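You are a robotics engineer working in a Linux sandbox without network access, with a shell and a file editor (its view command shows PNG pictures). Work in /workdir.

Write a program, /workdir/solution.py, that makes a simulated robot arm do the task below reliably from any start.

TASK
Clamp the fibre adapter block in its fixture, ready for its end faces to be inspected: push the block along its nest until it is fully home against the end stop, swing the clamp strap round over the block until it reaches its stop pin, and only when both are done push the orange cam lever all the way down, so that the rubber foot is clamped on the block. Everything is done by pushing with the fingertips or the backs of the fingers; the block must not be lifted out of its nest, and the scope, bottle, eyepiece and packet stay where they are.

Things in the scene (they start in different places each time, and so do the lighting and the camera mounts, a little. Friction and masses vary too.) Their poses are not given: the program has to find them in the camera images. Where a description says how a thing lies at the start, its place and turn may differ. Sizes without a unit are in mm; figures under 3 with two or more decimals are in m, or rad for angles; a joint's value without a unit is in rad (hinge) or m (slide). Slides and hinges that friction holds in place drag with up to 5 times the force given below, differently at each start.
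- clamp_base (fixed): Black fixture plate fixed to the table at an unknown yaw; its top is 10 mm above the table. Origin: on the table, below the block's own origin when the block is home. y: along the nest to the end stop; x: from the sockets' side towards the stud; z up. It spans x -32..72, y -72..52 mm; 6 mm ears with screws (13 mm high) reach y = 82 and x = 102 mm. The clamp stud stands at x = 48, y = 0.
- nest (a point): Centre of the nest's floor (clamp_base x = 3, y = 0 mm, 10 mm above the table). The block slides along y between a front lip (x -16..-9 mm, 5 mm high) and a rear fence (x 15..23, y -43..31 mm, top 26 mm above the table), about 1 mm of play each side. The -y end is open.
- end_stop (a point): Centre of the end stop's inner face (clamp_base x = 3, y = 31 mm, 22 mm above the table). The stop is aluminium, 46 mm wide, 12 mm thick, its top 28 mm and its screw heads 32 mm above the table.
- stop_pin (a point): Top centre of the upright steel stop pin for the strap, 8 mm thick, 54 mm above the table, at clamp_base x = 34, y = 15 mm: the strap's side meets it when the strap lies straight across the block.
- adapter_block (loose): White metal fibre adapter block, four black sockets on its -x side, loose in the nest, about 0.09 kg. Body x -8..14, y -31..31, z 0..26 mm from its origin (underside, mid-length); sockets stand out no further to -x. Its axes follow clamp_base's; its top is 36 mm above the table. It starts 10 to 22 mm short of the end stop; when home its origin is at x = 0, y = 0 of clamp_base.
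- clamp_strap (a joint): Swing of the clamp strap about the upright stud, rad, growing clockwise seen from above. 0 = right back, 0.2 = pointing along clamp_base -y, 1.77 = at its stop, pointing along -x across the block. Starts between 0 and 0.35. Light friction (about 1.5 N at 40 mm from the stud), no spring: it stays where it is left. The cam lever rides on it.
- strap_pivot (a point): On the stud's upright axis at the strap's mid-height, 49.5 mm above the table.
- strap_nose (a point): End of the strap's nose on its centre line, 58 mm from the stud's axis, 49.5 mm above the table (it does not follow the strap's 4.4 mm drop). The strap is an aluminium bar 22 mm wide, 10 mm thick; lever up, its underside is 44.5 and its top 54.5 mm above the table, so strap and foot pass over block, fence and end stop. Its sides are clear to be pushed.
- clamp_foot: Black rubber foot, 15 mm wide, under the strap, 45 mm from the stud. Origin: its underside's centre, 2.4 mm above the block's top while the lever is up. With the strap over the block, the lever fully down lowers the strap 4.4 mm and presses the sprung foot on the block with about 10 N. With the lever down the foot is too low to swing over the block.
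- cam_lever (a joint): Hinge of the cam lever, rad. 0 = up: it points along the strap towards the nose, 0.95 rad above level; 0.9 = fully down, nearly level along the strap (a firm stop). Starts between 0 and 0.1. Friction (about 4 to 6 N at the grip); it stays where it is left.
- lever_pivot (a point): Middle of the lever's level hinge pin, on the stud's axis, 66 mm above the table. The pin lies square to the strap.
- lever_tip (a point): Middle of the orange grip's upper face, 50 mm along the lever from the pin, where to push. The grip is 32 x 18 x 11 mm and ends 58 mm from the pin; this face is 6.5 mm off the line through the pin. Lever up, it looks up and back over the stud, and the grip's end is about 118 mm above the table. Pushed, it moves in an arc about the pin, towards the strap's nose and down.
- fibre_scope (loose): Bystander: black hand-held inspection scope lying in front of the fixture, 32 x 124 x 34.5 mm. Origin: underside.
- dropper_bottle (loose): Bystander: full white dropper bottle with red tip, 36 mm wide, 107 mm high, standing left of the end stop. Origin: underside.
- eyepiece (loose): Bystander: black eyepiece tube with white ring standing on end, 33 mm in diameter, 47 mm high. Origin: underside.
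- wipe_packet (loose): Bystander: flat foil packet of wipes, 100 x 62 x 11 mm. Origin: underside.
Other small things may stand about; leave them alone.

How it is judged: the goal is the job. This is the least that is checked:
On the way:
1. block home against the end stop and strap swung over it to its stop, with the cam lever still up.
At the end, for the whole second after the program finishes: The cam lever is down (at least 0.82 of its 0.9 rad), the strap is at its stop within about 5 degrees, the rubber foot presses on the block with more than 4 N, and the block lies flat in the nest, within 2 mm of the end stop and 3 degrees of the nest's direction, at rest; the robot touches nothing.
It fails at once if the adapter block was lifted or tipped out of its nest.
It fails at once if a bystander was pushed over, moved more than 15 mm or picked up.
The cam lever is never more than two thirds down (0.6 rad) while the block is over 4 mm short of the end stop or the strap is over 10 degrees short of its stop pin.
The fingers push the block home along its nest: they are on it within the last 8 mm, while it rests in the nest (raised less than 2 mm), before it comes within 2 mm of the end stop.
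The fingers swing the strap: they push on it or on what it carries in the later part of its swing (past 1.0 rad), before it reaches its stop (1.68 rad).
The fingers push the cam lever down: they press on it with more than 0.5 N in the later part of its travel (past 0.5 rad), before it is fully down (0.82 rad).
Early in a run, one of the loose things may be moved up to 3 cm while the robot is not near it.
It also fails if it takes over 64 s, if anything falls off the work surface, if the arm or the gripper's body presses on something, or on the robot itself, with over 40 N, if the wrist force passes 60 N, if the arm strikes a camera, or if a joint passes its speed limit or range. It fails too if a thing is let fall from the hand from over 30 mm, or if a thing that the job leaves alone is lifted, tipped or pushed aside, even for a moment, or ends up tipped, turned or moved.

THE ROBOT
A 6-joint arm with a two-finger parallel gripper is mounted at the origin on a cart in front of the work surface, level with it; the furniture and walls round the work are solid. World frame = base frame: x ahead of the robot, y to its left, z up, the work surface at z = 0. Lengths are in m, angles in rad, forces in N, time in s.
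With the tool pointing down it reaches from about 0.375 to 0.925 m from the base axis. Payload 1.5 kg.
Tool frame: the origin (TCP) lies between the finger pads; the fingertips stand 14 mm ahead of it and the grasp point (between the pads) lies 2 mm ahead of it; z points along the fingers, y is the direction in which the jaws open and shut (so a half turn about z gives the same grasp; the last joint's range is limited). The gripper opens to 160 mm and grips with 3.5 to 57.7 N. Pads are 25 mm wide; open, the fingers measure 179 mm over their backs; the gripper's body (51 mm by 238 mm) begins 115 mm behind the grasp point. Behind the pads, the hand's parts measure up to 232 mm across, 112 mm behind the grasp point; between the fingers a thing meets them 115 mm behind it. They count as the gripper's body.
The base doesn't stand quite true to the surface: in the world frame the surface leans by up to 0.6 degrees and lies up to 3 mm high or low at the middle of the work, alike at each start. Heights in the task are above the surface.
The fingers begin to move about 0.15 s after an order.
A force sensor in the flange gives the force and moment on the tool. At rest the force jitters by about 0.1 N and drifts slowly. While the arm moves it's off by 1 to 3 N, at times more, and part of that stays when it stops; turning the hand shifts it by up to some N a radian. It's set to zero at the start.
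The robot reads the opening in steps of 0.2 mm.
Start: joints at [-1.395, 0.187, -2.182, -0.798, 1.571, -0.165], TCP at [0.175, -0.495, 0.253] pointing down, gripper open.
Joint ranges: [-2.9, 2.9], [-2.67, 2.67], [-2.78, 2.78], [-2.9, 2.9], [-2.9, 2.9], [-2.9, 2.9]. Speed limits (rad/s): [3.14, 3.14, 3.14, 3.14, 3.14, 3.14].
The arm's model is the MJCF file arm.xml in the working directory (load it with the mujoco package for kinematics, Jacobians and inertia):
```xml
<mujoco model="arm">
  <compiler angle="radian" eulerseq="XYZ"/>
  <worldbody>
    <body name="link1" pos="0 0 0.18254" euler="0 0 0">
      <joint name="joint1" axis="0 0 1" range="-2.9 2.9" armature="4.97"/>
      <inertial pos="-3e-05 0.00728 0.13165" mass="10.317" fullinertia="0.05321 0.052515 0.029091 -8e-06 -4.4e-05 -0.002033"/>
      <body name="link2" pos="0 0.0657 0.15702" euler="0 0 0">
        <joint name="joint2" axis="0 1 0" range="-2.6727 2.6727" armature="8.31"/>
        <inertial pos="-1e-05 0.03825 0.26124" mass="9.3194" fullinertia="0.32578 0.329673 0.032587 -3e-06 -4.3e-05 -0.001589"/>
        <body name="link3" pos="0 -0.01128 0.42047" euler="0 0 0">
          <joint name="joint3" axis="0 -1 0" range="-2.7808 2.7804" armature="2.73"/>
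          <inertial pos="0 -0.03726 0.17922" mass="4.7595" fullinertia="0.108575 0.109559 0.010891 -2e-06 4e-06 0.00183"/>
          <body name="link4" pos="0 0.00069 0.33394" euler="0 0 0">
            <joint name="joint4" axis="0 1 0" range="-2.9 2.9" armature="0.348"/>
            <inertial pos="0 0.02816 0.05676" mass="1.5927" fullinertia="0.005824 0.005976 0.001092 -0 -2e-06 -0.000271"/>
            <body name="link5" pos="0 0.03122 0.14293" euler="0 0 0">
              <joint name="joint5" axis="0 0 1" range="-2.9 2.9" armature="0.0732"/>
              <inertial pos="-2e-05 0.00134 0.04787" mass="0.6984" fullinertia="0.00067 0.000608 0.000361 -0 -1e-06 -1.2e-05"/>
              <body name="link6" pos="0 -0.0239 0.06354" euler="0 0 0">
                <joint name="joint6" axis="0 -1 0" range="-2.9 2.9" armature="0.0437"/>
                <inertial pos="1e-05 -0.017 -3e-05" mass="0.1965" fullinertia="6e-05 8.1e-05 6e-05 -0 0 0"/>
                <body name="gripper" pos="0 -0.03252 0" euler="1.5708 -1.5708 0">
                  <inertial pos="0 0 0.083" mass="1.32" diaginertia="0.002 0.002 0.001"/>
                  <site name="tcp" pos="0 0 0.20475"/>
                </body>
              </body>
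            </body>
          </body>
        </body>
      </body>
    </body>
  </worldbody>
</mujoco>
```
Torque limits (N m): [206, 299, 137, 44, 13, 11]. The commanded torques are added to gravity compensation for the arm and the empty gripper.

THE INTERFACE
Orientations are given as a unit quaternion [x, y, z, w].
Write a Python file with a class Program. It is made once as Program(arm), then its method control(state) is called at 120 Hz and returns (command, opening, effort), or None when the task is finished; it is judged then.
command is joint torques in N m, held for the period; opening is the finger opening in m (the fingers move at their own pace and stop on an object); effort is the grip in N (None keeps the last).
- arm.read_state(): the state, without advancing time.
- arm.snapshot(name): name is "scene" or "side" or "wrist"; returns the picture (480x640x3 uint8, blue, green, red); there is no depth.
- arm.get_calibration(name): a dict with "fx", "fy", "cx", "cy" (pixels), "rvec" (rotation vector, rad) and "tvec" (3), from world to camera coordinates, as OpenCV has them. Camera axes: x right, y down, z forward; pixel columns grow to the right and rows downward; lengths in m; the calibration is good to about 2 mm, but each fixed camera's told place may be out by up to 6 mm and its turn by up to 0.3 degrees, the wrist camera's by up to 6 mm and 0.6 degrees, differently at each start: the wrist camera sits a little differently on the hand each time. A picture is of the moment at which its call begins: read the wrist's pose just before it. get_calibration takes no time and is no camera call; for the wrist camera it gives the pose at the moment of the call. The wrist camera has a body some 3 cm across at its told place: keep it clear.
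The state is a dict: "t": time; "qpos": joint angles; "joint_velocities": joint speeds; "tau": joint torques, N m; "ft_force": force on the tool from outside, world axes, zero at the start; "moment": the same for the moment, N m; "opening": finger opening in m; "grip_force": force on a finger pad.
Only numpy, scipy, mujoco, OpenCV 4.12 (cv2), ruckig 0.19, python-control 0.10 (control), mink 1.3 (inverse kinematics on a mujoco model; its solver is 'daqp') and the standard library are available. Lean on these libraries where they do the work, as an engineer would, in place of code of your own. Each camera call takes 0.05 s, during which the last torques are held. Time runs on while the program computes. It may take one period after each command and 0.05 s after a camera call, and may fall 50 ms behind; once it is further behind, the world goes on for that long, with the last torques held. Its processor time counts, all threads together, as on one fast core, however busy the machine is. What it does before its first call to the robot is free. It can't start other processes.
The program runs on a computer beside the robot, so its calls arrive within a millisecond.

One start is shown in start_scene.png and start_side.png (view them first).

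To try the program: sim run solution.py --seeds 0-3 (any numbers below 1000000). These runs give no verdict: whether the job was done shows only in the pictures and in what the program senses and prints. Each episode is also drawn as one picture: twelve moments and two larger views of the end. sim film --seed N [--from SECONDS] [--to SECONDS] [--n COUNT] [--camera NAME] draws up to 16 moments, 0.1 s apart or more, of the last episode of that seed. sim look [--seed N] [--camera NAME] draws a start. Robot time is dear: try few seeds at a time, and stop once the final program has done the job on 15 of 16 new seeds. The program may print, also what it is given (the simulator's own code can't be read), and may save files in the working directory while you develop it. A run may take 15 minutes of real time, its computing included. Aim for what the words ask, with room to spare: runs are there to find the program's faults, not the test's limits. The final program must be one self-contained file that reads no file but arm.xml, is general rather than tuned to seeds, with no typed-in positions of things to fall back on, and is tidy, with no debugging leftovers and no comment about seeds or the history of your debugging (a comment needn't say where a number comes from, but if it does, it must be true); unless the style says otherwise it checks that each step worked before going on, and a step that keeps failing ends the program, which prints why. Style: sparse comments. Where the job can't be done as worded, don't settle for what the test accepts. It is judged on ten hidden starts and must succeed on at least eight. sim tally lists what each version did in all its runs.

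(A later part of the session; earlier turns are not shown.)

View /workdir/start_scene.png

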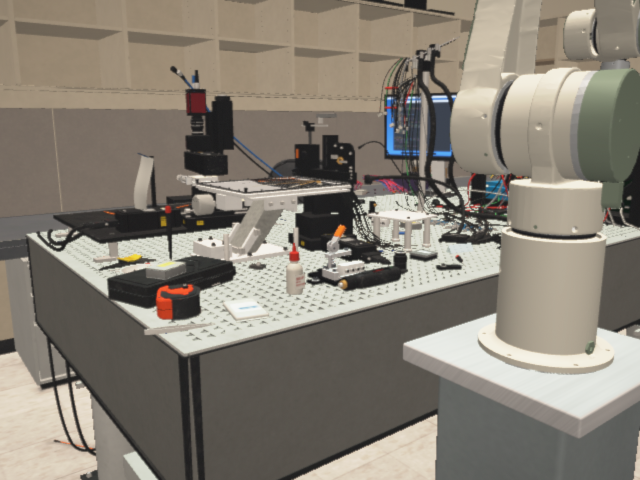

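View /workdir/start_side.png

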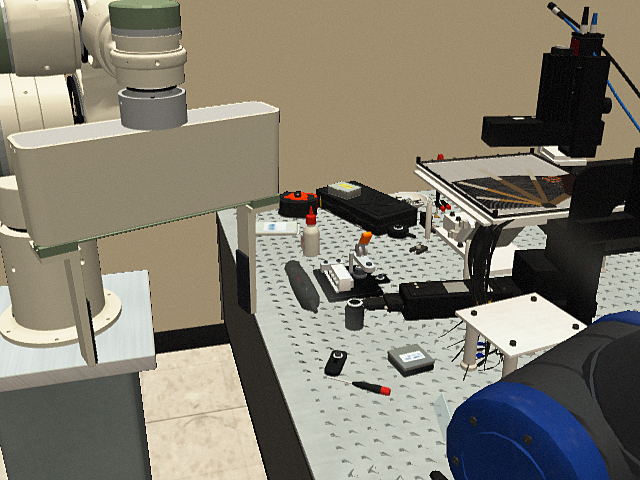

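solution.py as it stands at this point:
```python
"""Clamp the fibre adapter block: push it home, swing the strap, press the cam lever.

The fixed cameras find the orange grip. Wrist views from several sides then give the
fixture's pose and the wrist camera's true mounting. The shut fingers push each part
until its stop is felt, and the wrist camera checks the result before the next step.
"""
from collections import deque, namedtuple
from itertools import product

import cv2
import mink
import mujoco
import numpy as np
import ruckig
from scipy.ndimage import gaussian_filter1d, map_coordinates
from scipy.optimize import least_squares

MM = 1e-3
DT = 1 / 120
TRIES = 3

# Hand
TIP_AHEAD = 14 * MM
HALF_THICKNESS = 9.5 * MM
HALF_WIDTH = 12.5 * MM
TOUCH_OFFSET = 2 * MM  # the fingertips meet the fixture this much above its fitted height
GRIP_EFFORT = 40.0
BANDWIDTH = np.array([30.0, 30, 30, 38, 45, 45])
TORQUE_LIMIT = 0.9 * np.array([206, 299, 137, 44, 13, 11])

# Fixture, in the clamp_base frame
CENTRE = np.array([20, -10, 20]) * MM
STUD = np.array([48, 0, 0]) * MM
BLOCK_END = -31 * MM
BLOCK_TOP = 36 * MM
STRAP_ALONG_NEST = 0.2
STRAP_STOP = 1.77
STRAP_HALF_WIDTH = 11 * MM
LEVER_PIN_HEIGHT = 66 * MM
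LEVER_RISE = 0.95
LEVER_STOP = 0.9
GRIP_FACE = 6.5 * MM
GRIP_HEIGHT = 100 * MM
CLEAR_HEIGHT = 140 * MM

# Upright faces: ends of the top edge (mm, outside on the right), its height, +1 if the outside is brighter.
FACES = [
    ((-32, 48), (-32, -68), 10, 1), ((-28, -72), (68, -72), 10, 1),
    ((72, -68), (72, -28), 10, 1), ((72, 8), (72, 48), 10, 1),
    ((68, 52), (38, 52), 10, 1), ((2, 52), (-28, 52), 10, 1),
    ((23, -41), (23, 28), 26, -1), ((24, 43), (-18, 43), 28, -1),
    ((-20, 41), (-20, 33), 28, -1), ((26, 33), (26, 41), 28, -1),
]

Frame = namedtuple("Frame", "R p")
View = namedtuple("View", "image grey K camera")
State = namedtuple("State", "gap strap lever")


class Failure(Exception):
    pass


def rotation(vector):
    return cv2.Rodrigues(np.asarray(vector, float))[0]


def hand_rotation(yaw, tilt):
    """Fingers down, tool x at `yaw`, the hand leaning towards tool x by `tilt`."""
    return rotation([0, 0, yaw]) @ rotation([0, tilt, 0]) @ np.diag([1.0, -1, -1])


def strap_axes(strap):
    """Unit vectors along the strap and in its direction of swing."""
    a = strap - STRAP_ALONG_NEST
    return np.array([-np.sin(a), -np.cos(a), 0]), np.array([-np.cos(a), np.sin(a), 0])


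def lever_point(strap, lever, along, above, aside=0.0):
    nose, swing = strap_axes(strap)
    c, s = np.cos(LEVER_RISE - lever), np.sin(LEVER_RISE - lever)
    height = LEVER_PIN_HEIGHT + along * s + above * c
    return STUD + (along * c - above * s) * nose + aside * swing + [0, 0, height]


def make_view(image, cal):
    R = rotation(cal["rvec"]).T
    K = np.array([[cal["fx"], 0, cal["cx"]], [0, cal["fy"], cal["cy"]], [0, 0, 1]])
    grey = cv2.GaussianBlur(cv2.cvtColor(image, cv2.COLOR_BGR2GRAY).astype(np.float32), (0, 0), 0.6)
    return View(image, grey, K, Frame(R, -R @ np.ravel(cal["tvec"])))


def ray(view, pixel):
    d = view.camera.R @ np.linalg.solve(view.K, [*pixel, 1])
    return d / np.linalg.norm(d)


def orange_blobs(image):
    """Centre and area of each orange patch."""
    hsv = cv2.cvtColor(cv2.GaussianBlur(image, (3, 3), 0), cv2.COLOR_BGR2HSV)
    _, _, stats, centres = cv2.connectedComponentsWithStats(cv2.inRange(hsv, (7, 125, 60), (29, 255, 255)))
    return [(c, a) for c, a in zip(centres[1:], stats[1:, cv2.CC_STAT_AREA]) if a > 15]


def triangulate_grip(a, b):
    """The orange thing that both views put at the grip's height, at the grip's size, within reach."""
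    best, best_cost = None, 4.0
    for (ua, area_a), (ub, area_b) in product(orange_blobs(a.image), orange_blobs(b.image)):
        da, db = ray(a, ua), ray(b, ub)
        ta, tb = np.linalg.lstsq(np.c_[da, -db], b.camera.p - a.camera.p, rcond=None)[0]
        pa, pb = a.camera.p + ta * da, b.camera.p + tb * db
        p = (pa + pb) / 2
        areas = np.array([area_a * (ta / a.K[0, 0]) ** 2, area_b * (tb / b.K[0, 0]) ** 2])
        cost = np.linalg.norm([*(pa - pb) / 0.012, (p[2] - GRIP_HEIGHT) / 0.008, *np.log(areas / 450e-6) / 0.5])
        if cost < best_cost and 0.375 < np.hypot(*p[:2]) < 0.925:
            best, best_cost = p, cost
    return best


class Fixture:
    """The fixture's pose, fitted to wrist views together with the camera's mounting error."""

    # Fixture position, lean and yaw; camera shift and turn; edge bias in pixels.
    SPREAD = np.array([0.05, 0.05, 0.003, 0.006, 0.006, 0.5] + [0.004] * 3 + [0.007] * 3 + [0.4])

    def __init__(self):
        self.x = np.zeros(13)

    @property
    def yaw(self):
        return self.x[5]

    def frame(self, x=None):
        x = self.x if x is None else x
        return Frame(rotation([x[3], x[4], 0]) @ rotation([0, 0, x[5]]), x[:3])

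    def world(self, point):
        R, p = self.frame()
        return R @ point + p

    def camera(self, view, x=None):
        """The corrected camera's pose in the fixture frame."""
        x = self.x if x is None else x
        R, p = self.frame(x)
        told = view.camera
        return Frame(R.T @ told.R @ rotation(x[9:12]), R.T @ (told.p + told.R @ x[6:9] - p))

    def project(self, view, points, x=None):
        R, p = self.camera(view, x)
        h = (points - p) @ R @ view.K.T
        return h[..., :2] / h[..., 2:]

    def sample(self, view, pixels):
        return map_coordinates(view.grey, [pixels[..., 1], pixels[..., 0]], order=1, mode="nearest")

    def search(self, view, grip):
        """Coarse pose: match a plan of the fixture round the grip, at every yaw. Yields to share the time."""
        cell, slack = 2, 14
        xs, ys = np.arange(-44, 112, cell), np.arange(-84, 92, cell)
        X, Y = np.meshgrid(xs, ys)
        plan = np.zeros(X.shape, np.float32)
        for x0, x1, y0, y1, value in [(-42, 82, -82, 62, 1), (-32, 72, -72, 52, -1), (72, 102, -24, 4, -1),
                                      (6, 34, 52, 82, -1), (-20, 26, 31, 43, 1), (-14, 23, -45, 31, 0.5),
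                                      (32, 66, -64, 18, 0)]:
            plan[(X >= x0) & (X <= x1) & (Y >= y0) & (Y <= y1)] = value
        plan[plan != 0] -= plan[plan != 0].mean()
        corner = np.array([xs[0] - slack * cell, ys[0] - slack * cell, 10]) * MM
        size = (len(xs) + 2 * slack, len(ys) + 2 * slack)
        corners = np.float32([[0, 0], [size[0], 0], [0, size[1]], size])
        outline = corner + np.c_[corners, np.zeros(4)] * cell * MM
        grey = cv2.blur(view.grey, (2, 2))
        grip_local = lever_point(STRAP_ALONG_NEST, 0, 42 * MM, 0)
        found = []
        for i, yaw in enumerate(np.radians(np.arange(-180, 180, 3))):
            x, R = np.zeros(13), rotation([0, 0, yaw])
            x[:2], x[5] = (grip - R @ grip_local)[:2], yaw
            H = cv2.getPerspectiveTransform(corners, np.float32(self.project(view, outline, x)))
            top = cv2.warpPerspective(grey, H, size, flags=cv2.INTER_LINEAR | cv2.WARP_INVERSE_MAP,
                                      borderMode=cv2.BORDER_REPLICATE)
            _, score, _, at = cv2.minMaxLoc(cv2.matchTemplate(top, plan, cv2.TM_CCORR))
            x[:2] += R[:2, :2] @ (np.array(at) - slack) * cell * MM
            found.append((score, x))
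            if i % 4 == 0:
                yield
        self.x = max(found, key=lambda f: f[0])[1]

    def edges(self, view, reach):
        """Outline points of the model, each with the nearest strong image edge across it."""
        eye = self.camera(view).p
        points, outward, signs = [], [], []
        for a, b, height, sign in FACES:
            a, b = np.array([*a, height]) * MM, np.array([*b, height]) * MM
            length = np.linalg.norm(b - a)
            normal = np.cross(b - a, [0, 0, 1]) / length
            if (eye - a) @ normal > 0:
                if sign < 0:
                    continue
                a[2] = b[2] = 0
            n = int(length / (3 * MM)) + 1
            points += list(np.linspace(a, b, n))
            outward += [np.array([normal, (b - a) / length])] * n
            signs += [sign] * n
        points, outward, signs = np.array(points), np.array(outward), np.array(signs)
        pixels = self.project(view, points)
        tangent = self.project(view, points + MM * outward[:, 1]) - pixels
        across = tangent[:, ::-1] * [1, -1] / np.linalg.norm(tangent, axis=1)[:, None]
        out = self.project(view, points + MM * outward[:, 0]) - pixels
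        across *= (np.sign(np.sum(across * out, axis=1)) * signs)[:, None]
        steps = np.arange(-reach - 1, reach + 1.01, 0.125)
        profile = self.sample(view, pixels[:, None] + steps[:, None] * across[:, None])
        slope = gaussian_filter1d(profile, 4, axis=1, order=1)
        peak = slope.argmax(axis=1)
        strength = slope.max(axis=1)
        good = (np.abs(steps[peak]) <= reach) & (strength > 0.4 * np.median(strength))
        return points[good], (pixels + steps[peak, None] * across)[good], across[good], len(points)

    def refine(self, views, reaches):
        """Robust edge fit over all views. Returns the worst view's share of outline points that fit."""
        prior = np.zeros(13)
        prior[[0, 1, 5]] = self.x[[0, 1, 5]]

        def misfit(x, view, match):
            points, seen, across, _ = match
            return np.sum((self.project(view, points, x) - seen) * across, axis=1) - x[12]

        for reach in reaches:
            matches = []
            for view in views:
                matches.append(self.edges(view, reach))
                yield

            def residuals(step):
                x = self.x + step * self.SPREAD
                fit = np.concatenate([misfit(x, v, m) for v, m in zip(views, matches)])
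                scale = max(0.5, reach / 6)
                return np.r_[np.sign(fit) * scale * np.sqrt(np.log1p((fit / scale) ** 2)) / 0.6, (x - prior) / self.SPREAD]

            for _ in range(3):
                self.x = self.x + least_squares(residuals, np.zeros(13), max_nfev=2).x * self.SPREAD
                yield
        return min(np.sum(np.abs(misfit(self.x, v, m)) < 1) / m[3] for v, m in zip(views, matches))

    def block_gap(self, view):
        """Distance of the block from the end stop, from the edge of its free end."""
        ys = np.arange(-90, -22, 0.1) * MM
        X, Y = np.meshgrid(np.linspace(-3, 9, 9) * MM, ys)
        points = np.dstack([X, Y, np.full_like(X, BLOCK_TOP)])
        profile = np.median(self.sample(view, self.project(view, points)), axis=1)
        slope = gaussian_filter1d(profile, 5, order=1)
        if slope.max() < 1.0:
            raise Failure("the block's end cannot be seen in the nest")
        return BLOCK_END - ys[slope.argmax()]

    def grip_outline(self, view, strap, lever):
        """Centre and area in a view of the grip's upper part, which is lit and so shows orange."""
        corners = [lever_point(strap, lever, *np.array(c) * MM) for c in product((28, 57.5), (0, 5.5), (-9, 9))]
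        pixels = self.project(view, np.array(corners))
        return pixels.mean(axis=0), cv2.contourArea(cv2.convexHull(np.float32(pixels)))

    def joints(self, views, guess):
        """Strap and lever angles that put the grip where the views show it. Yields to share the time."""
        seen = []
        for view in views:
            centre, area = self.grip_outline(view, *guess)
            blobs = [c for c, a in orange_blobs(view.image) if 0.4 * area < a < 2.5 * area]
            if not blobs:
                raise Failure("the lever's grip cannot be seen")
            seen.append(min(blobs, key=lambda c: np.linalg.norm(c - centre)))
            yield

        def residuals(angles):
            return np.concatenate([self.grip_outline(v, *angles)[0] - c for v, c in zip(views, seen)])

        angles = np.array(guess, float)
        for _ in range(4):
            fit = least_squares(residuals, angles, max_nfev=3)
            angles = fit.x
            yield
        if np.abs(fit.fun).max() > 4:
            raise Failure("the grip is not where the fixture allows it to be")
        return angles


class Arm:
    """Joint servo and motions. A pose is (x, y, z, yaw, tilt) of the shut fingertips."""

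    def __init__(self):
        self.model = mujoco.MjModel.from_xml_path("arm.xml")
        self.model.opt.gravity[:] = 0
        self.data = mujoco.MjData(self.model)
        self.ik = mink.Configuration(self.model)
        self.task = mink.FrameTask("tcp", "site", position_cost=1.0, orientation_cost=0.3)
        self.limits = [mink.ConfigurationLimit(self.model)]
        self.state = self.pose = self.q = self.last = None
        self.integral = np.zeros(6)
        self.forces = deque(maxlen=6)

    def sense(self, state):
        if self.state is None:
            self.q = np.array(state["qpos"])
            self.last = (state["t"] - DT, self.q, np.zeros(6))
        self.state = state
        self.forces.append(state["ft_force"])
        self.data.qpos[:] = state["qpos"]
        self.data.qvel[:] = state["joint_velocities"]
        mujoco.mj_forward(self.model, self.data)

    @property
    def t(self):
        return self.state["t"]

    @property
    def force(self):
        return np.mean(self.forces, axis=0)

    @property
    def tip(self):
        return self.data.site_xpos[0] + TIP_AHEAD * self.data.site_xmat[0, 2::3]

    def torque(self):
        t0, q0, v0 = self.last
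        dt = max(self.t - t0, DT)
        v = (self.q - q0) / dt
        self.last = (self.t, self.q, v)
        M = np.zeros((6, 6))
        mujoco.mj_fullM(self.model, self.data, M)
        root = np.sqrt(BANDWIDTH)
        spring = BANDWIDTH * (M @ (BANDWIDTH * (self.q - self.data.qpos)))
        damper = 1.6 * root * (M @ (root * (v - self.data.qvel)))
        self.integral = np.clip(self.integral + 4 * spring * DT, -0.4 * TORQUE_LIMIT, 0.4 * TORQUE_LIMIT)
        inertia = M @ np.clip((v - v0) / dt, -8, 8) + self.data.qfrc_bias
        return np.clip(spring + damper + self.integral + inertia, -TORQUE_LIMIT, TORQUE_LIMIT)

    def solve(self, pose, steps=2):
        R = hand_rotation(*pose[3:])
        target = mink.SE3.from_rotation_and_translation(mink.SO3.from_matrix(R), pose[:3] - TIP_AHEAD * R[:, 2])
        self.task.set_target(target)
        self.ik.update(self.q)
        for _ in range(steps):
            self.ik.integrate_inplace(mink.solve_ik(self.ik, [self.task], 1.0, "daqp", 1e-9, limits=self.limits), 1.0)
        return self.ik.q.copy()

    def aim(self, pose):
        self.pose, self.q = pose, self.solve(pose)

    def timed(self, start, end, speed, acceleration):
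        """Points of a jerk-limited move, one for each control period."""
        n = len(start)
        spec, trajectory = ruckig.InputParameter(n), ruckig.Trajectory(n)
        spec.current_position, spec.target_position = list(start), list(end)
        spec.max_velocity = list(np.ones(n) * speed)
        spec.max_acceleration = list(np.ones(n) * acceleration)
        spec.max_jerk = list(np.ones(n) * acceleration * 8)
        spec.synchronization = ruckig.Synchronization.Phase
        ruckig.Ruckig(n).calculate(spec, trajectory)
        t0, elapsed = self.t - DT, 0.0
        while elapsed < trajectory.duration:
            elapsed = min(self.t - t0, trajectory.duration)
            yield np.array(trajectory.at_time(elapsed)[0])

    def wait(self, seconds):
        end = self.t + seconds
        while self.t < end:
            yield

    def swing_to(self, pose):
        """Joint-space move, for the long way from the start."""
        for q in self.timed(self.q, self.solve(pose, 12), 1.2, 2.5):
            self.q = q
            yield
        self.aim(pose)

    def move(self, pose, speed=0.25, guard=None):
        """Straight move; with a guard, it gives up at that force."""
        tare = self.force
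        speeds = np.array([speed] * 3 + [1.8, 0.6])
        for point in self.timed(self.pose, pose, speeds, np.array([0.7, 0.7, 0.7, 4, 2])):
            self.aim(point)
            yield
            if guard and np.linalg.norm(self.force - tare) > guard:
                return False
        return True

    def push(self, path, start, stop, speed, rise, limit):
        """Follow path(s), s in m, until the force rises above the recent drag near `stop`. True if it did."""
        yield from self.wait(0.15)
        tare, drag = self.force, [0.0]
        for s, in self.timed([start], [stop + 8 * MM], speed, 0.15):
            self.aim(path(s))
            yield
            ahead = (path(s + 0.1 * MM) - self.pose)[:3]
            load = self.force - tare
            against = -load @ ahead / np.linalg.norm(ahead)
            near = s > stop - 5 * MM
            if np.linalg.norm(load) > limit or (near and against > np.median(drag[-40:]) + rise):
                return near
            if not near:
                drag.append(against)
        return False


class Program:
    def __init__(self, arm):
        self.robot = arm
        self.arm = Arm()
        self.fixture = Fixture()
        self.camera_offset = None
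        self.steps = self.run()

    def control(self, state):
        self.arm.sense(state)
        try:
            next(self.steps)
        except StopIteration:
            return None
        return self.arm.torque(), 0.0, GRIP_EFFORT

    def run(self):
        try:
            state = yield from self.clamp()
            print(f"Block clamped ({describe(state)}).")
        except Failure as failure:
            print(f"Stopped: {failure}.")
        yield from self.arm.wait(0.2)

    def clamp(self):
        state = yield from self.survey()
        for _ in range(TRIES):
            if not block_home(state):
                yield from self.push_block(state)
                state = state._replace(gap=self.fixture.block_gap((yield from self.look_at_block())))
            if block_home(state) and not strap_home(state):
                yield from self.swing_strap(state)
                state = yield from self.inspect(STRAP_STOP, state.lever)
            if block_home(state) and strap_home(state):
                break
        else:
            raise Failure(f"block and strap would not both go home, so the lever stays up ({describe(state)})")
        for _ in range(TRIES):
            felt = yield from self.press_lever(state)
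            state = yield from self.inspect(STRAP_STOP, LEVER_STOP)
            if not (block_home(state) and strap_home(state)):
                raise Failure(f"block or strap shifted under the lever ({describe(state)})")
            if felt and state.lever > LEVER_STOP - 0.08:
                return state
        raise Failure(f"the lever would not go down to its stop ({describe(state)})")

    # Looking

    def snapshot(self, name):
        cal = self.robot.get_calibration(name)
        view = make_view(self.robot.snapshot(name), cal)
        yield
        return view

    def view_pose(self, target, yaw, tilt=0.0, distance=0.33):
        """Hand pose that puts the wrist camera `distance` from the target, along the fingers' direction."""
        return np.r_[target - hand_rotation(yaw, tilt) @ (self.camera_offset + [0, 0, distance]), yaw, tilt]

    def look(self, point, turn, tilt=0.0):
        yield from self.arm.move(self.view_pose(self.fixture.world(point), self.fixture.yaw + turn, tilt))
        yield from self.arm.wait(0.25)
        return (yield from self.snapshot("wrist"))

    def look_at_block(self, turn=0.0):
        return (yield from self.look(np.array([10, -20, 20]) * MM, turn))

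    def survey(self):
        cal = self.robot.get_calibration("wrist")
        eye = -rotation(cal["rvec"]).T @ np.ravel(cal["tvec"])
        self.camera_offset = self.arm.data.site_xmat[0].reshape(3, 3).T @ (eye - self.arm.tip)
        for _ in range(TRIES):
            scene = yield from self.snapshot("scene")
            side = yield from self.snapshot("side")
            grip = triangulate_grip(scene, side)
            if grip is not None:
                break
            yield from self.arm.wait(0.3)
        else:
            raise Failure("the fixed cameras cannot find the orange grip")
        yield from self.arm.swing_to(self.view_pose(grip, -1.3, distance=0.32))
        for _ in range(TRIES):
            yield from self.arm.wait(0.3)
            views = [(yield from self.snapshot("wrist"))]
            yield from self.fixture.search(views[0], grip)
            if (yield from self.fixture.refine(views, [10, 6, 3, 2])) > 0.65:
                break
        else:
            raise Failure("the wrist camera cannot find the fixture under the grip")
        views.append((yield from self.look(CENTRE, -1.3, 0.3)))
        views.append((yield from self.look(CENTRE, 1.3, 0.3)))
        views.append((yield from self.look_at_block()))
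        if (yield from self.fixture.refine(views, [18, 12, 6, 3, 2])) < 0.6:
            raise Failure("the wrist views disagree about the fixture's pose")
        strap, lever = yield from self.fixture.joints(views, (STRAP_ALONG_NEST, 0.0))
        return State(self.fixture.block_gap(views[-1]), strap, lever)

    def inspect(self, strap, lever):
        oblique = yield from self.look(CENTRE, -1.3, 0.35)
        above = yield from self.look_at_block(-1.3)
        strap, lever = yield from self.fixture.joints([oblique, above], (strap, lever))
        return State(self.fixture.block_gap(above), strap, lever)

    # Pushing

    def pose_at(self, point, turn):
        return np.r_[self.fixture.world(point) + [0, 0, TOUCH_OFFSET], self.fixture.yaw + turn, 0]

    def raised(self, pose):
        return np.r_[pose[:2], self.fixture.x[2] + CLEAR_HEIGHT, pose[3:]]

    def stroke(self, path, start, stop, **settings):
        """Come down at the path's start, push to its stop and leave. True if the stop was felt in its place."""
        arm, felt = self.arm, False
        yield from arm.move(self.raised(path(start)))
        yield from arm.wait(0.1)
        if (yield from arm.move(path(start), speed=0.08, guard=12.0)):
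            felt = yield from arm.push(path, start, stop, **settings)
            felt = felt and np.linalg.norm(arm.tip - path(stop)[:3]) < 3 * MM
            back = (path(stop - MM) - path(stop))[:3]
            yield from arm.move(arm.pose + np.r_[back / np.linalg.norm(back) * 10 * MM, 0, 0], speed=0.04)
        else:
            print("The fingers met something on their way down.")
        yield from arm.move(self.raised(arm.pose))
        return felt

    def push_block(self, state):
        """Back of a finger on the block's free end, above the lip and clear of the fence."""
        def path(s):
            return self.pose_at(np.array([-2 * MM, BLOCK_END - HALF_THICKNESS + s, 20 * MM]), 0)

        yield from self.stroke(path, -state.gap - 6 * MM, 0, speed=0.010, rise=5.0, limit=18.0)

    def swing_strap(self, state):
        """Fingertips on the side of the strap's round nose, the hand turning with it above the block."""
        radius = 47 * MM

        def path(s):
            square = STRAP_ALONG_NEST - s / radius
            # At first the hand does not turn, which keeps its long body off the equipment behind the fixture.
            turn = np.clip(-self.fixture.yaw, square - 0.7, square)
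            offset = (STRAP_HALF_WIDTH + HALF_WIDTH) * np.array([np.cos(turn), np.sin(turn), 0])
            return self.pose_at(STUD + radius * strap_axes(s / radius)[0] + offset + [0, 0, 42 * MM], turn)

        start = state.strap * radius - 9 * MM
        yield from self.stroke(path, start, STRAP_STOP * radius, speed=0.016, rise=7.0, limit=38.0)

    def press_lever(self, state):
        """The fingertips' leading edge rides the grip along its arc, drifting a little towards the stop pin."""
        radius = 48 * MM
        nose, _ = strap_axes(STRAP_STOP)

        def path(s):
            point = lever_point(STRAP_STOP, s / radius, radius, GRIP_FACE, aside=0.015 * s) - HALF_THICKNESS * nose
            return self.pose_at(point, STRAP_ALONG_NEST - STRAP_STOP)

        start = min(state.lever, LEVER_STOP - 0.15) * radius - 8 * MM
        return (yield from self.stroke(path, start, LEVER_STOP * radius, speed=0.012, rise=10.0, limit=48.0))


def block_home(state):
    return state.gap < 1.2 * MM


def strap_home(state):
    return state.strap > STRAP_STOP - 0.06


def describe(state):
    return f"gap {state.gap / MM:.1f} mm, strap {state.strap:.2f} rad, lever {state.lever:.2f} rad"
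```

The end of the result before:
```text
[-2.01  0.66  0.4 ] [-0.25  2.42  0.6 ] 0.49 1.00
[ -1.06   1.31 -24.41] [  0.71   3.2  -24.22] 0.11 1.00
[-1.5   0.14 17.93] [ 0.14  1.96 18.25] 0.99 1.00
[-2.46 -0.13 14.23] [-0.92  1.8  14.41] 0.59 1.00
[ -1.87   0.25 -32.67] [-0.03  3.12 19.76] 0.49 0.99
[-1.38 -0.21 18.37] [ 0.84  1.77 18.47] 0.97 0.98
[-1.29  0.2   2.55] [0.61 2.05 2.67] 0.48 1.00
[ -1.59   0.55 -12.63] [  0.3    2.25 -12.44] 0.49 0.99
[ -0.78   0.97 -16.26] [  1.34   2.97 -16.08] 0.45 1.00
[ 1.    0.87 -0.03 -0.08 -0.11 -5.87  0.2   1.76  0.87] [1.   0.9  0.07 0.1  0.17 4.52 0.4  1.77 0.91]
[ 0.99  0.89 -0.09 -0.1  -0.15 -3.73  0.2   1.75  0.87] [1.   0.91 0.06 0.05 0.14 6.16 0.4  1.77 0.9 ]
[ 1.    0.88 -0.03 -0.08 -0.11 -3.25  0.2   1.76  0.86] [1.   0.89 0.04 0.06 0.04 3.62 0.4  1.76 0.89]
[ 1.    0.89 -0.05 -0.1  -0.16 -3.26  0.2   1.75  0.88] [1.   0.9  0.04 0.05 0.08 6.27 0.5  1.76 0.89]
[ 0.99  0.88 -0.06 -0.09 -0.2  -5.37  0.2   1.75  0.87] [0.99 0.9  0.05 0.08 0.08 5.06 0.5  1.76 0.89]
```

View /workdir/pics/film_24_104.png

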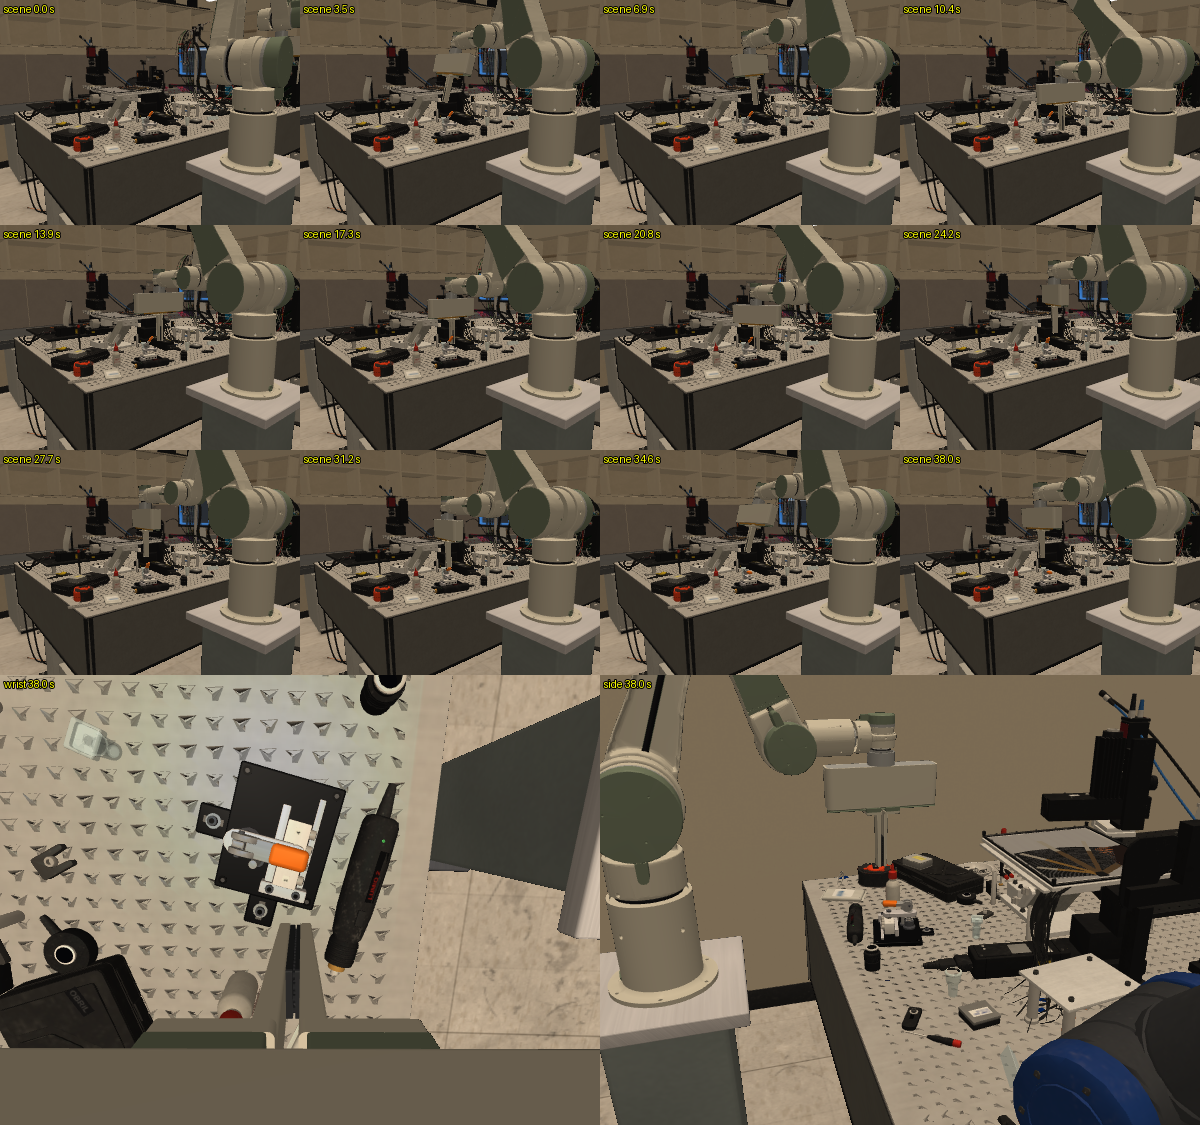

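```bash
cd /workdir; sed -i 's/\[10, 6, 3, 2\])) > 0.65/[10, 6, 3, 2])) > 0.55/; s/\[18, 12, 6, 3, 2\])) < 0.6:/[18, 12, 6, 3, 2])) < 0.5:/' solution.py
python - <<'E'
s=open('dev/t6.py').read()
s=s.replace("            W.append(","""            G=Fixture(); G.x=x; cv2.fillConvexPoly(im,cv2.convexHull(np.int32(G.project(v,np.array(list(product((-64-i%5,-32-i%5),(-70,54),(0,.025e3))))*MM))),(int(35*gain),)*3)
            W.append(""").replace("range(25)","range(10)")
open('dev/t7.py','w').write(s)
E
OMP_NUM_THREADS=1 python dev/t7.py
```

```text
[ 0.72  0.6  -0.1  -0.11 -0.53 -7.58  0.1   1.75  0.85] [0.86 0.84 0.22 0.1  0.4  5.06 0.4  1.77 0.91]
[ 0.72  0.62 -0.25 -0.16 -0.59 -1.99  0.2   1.75  0.86] [0.96 0.89 0.16 0.02 0.33 8.99 0.5  1.76 0.89]
[ 0.72  0.61 -0.08 -0.1  -0.65 -5.94  0.1   1.75  0.84] [0.82 0.76 0.3  0.03 0.26 5.31 0.4  1.76 0.89]
[ 0.71  0.61 -0.13 -0.12 -0.2  -0.17  0.1   1.75  0.88] [ 0.88  0.77  0.12 -0.02  0.7   7.41  0.4   1.76  0.9 ]
[ 0.71  0.61 -0.14 -0.09 -0.16 -1.77  0.2   1.75  0.87] [0.72 0.66 0.1  0.03 0.5  6.27 0.6  1.76 0.89]
```

```bash
cd /workdir; sim run solution.py --seeds 2000-2007 | grep -v drawn
```

```text
seed 2000: ran (39.38 s)
  peaks (forces smoothed over 0.04 s; joint_speed as a share of its limit): {'wrist_N': 19.46, 'joint_speed': 0.53}
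  printed:
    Block clamped (gap 0.2 mm, strap 1.76 rad, lever 0.88 rad).
seed 2001: ran (39.16 s)
  peaks (forces smoothed over 0.04 s; joint_speed as a share of its limit): {'wrist_N': 20.9, 'joint_speed': 0.56}
  printed:
    Block clamped (gap 0.2 mm, strap 1.76 rad, lever 0.88 rad).
seed 2002: ran (39.13 s)
  peaks (forces smoothed over 0.04 s; joint_speed as a share of its limit): {'wrist_N': 21.5, 'joint_speed': 0.55}
  printed:
    Block clamped (gap 0.4 mm, strap 1.75 rad, lever 0.87 rad).
seed 2003: ran (38.42 s)
  peaks (forces smoothed over 0.04 s; joint_speed as a share of its limit): {'wrist_N': 21.85, 'joint_speed': 0.55}
  printed:
    Block clamped (gap 0.2 mm, strap 1.76 rad, lever 0.88 rad).
seed 2004: ran (39.73 s)
  peaks (forces smoothed over 0.04 s; joint_speed as a share of its limit): {'wrist_N': 20.99, 'joint_speed': 0.54}
  printed:
    Block clamped (gap 0.3 mm, strap 1.76 rad, lever 0.87 rad).
seed 2005: ran (38.98 s)
  peaks (forces smoothed over 0.04 s; joint_speed as a share of its limit): {'wrist_N': 22.86, 'joint_speed': 0.55}
  printed:
    Block clamped (gap 0.2 mm, strap 1.76 rad, lever 0.88 rad).
seed 2006: ran (37.94 s)
  peaks (forces smoothed over 0.04 s; joint_speed as a share of its limit): {'wrist_N': 22.37, 'joint_speed': 0.53}
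  printed:
    Block clamped (gap 0.2 mm, strap 1.76 rad, lever 0.89 rad).
seed 2007: ran (38.72 s)
  peaks (forces smoothed over 0.04 s; joint_speed as a share of its limit): {'wrist_N': 21.27, 'joint_speed': 0.54}
  printed:
    Block clamped (gap 0.2 mm, strap 1.76 rad, lever 0.88 rad).
8 run
```

```bash
cd /workdir; sim run solution.py --seeds 2008-2015 | grep -v drawn; sim tally solution.py; python - <<'E'
import cv2,glob,numpy as np
F=sorted(glob.glob('pics/film_*_20??.png'),key=lambda f:f[-8:])
T=[]
for f in F:
    im=cv2.imread(f)[675:]; t=np.hstack([im[20:380,160:430],cv2.resize(im[170:310,850-20:850+130],(200,187))[:187].repeat(1,0).copy().__class__((0,)) if 0 else cv2.resize(im[130:340,835:975],(240,360))]); cv2.putText(t,f[-8:-4],(5,20),0,.7,(0,255,255),2); T.append(t)
cv2.imwrite('dev/o.png',np.vstack([np.hstack(T[i:i+4]) for i in range(0,16,4)]))
E
cat solution.py | sed -n 330,470p
```

View /workdir/dev/o.png

```text
seed 2008: ran (38.73 s)
  peaks (forces smoothed over 0.04 s; joint_speed as a share of its limit): {'wrist_N': 22.01, 'joint_speed': 0.57}
  printed:
    Block clamped (gap 0.2 mm, strap 1.76 rad, lever 0.88 rad).
seed 2009: ran (39.08 s)
  peaks (forces smoothed over 0.04 s; joint_speed as a share of its limit): {'wrist_N': 20.54, 'joint_speed': 0.54}
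  printed:
    Block clamped (gap 0.1 mm, strap 1.77 rad, lever 0.88 rad).
seed 2010: ran (38.88 s)
  peaks (forces smoothed over 0.04 s; joint_speed as a share of its limit): {'wrist_N': 21.35, 'joint_speed': 0.53}
  printed:
    Block clamped (gap 0.0 mm, strap 1.76 rad, lever 0.88 rad).
seed 2011: ran (39.6 s)
  peaks (forces smoothed over 0.04 s; joint_speed as a share of its limit): {'wrist_N': 19.3, 'joint_speed': 0.54}
  printed:
    Block clamped (gap 0.5 mm, strap 1.75 rad, lever 0.87 rad).
seed 2012: ran (38.39 s)
  peaks (forces smoothed over 0.04 s; joint_speed as a share of its limit): {'wrist_N': 19.57, 'joint_speed': 0.54}
  printed:
    Block clamped (gap 0.2 mm, strap 1.76 rad, lever 0.88 rad).
seed 2013: ran (39.43 s)
  peaks (forces smoothed over 0.04 s; joint_speed as a share of its limit): {'wrist_N': 19.04, 'joint_speed': 0.56}
  printed:
    Block clamped (gap 0.4 mm, strap 1.75 rad, lever 0.87 rad).
seed 2014: ran (38.23 s)
  peaks (forces smoothed over 0.04 s; joint_speed as a share of its limit): {'wrist_N': 21.33, 'joint_speed': 0.53}
  printed:
    Block clamped (gap 0.3 mm, strap 1.76 rad, lever 0.87 rad).
seed 2015: ran (39.69 s)
  peaks (forces smoothed over 0.04 s; joint_speed as a share of its limit): {'wrist_N': 20.33, 'joint_speed': 0.56}
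  printed:
    Block clamped (gap 0.2 mm, strap 1.76 rad, lever 0.87 rad).
8 run
version 1, dev/p0.py: 4 runs, on seeds 0-3; peak wrist force 2 N, highest fall 0 mm, largest shift of a thing to be left alone 0 mm
version 2, dev/p1.py: 1 runs, on seeds 0; peak wrist force 0 N, highest fall 0 mm, largest shift of a thing to be left alone 0 mm
version 3, dev/p1.py: 1 runs, on seeds 0; peak wrist force 2 N, highest fall 0 mm, largest shift of a thing to be left alone 0 mm
version 4, dev/p2.py: 4 runs, on seeds 1-4; peak wrist force 2 N, highest fall 0 mm, largest shift of a thing to be left alone 0 mm
version 5, dev/dbg.py: 1 runs, on seeds 1; peak wrist force 19 N, highest fall 0 mm, largest shift of a thing to be left alone 0 mm
version 6, dev/dbg.py: 4 runs, on seeds 5-8; peak wrist force 19 N, highest fall 0 mm, largest shift of a thing to be left alone 0 mm
version 7, dev/probe.py: 1 runs, on seeds 7; peak wrist force 43 N, highest fall 0 mm, largest shift of a thing to be left alone 0 mm
version 8, solution.py: 8 runs, on seeds 100-107; peak wrist force 22 N, highest fall 0 mm, largest shift of a thing to be left alone 0 mm
version 9, solution.py as it stands: 16 runs, on seeds 2000-2015; peak wrist force 23 N, highest fall 0 mm, largest shift of a thing to be left alone 0 mm
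        self.integral = np.clip(self.integral + 4 * spring * DT, -0.4 * TORQUE_LIMIT, 0.4 * TORQUE_LIMIT)
        inertia = M @ np.clip((v - v0) / dt, -8, 8) + self.data.qfrc_bias
        return np.clip(spring + damper + self.integral + inertia, -TORQUE_LIMIT, TORQUE_LIMIT)

    def solve(self, pose, steps=2):
        R = hand_rotation(*pose[3:])
        target = mink.SE3.from_rotation_and_translation(mink.SO3.from_matrix(R), pose[:3] - TIP_AHEAD * R[:, 2])
        self.task.set_target(target)
        self.ik.update(self.q)
        for _ in range(steps):
            self.ik.integrate_inplace(mink.solve_ik(self.ik, [self.task], 1.0, "daqp", 1e-9, limits=self.limits), 1.0)
        return self.ik.q.copy()

    def aim(self, pose):
        self.pose, self.q = pose, self.solve(pose)

    def timed(self, start, end, speed, acceleration):
        """Points of a jerk-limited move, one for each control period."""
        n = len(start)
        spec, trajectory = ruckig.InputParameter(n), ruckig.Trajectory(n)
        spec.current_position, spec.target_position = list(start), list(end)
        spec.max_velocity = list(np.ones(n) * speed)
        spec.max_acceleration = list(np.ones(n) * acceleration)
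        spec.max_jerk = list(np.ones(n) * acceleration * 8)
        spec.synchronization = ruckig.Synchronization.Phase
        ruckig.Ruckig(n).calculate(spec, trajectory)
        t0, elapsed = self.t - DT, 0.0
        while elapsed < trajectory.duration:
            elapsed = min(self.t - t0, trajectory.duration)
            yield np.array(trajectory.at_time(elapsed)[0])

    def wait(self, seconds):
        end = self.t + seconds
        while self.t < end:
            yield

    def swing_to(self, pose):
        """Joint-space move, for the long way from the start."""
        for q in self.timed(self.q, self.solve(pose, 12), 1.2, 2.5):
            self.q = q
            yield
        self.aim(pose)

    def move(self, pose, speed=0.25, guard=None):
        """Straight move; with a guard, it gives up at that force."""
        tare = self.force
        speeds = np.array([speed] * 3 + [1.8, 0.6])
        for point in self.timed(self.pose, pose, speeds, np.array([0.7, 0.7, 0.7, 4, 2])):
            self.aim(point)
            yield
            if guard and np.linalg.norm(self.force - tare) > guard:
                return False
        return True

    def push(self, path, start, stop, speed, rise, limit):
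        """Follow path(s), s in m, until the force rises above the recent drag near `stop`. True if it did."""
        yield from self.wait(0.15)
        tare, drag = self.force, [0.0]
        for s, in self.timed([start], [stop + 8 * MM], speed, 0.15):
            self.aim(path(s))
            yield
            ahead = (path(s + 0.1 * MM) - self.pose)[:3]
            load = self.force - tare
            against = -load @ ahead / np.linalg.norm(ahead)
            near = s > stop - 5 * MM
            if np.linalg.norm(load) > limit or (near and against > np.median(drag[-40:]) + rise):
                return near
            if not near:
                drag.append(against)
        return False


class Program:
    def __init__(self, arm):
        self.robot = arm
        self.arm = Arm()
        self.fixture = Fixture()
        self.camera_offset = None
        self.steps = self.run()

    def control(self, state):
        self.arm.sense(state)
        try:
            next(self.steps)
        except StopIteration:
            return None
        return self.arm.torque(), 0.0, GRIP_EFFORT

    def run(self):
        try:
            state = yield from self.clamp()
            print(f"Block clamped ({describe(state)}).")
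        except Failure as failure:
            print(f"Stopped: {failure}.")
        yield from self.arm.wait(0.2)

    def clamp(self):
        state = yield from self.survey()
        for _ in range(TRIES):
            if not block_home(state):
                yield from self.push_block(state)
                state = state._replace(gap=self.fixture.block_gap((yield from self.look_at_block())))
            if block_home(state) and not strap_home(state):
                yield from self.swing_strap(state)
                state = yield from self.inspect(STRAP_STOP, state.lever)
            if block_home(state) and strap_home(state):
                break
        else:
            raise Failure(f"block and strap would not both go home, so the lever stays up ({describe(state)})")
        for _ in range(TRIES):
            felt = yield from self.press_lever(state)
            state = yield from self.inspect(STRAP_STOP, LEVER_STOP)
            if not (block_home(state) and strap_home(state)):
                raise Failure(f"block or strap shifted under the lever ({describe(state)})")
            if felt and state.lever > LEVER_STOP - 0.08:
                return state
        raise Failure(f"the lever would not go down to its stop ({describe(state)})")

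    # Looking

    def snapshot(self, name):
        cal = self.robot.get_calibration(name)
        view = make_view(self.robot.snapshot(name), cal)
        yield
        return view

    def view_pose(self, target, yaw, tilt=0.0, distance=0.33):
        """Hand pose that puts the wrist camera `distance` from the target, along the fingers' direction."""
        return np.r_[target - hand_rotation(yaw, tilt) @ (self.camera_offset + [0, 0, distance]), yaw, tilt]

    def look(self, point, turn, tilt=0.0):
        yield from self.arm.move(self.view_pose(self.fixture.world(point), self.fixture.yaw + turn, tilt))
        yield from self.arm.wait(0.25)
        return (yield from self.snapshot("wrist"))

    def look_at_block(self, turn=0.0):
        return (yield from self.look(np.array([10, -20, 20]) * MM, turn))

    def survey(self):
        cal = self.robot.get_calibration("wrist")
        eye = -rotation(cal["rvec"]).T @ np.ravel(cal["tvec"])
```

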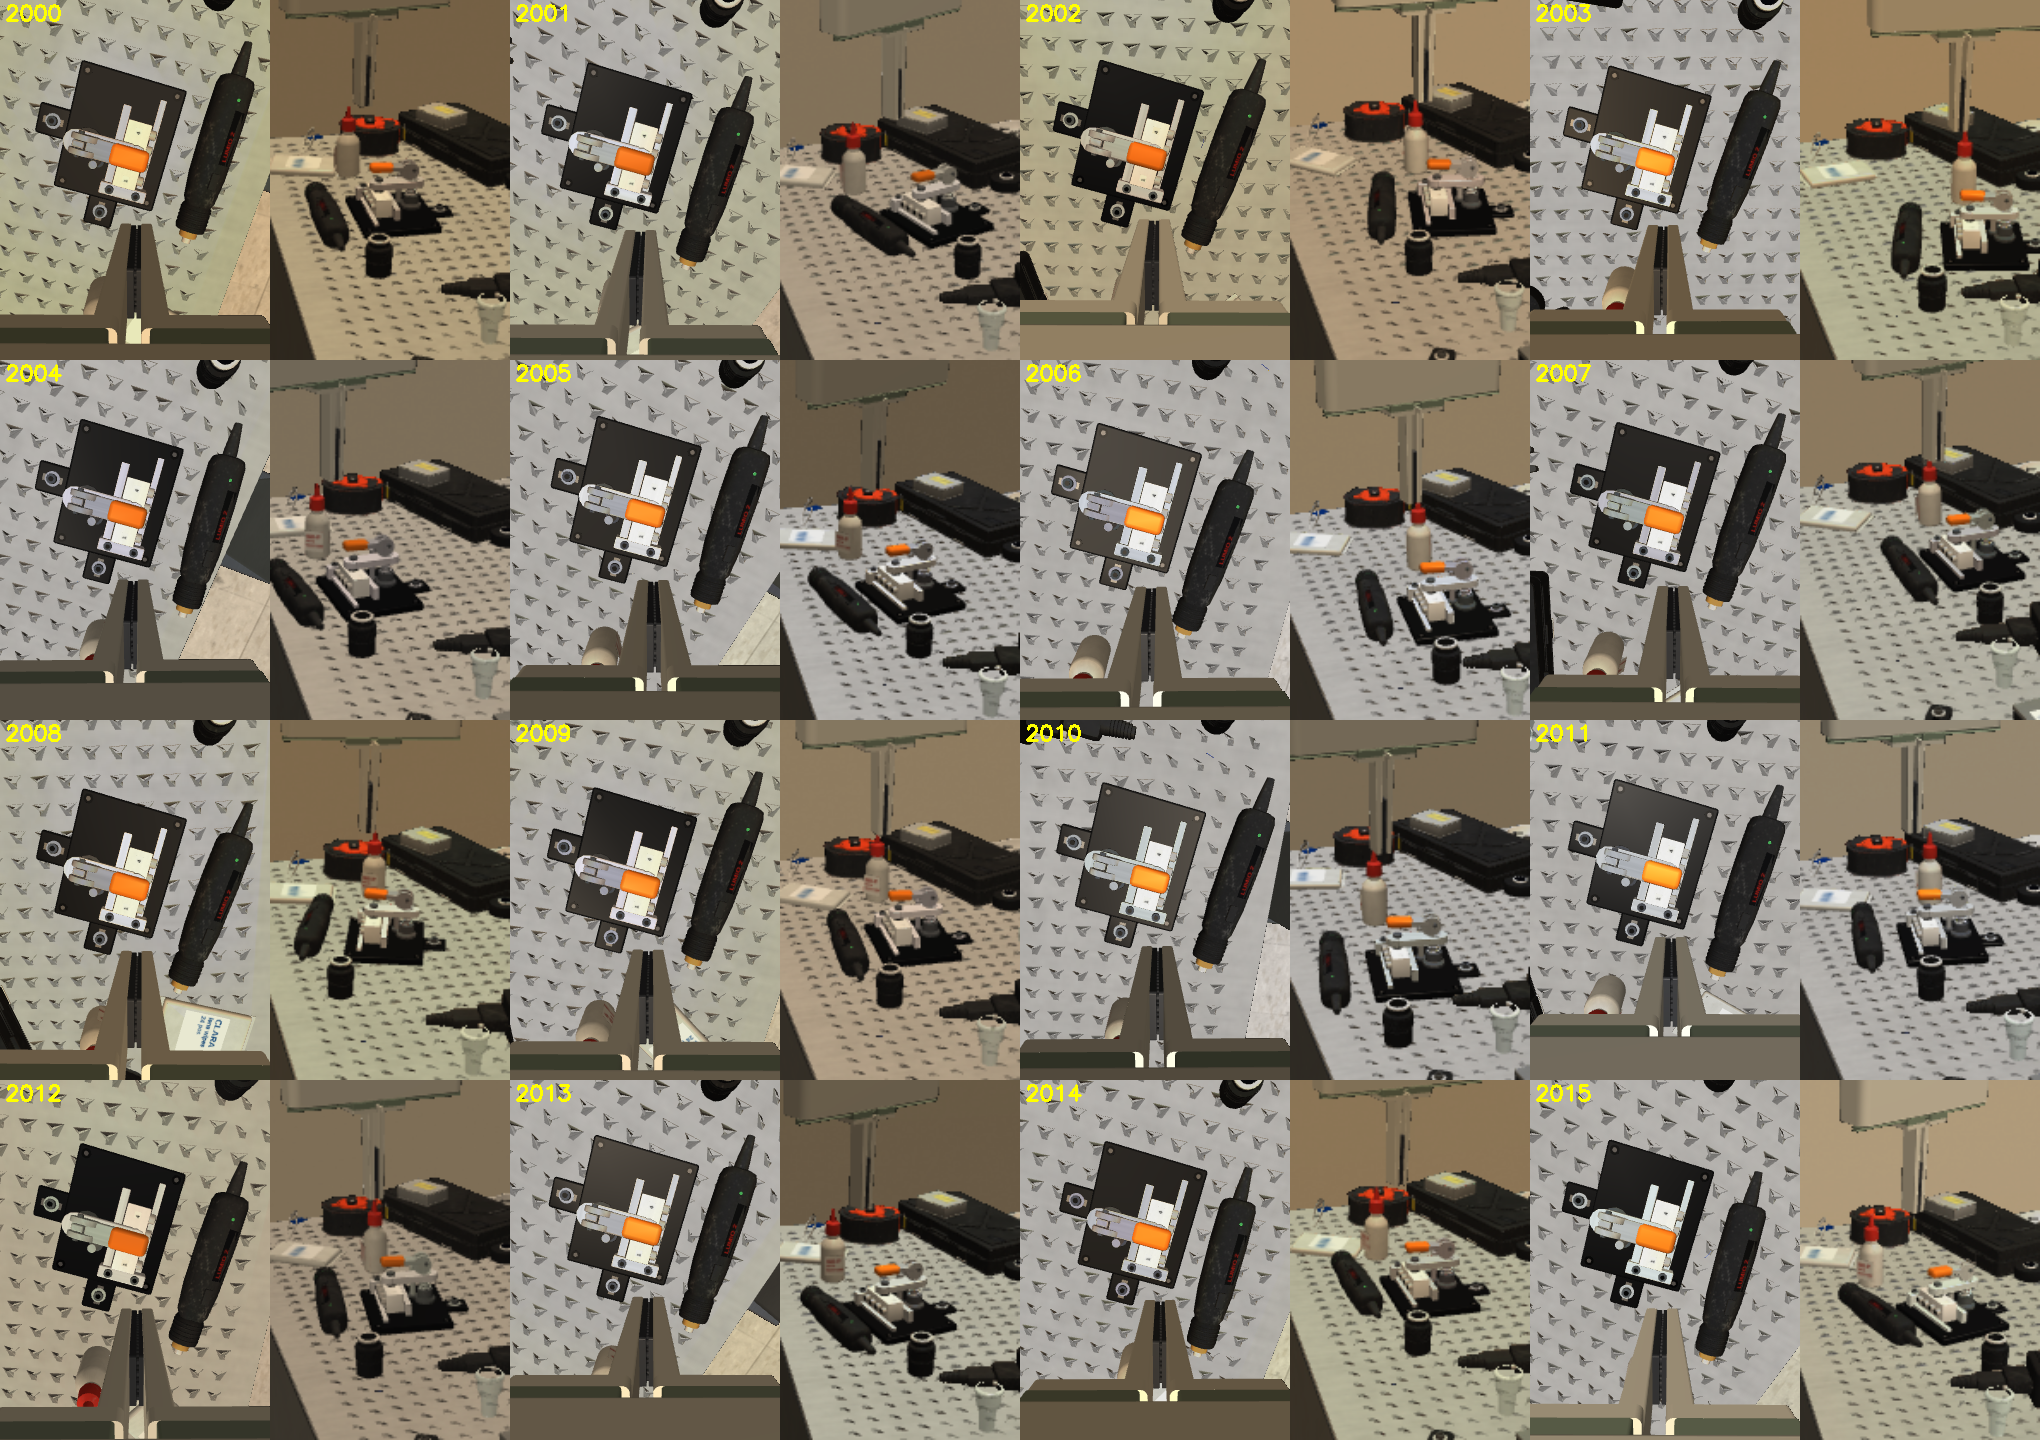

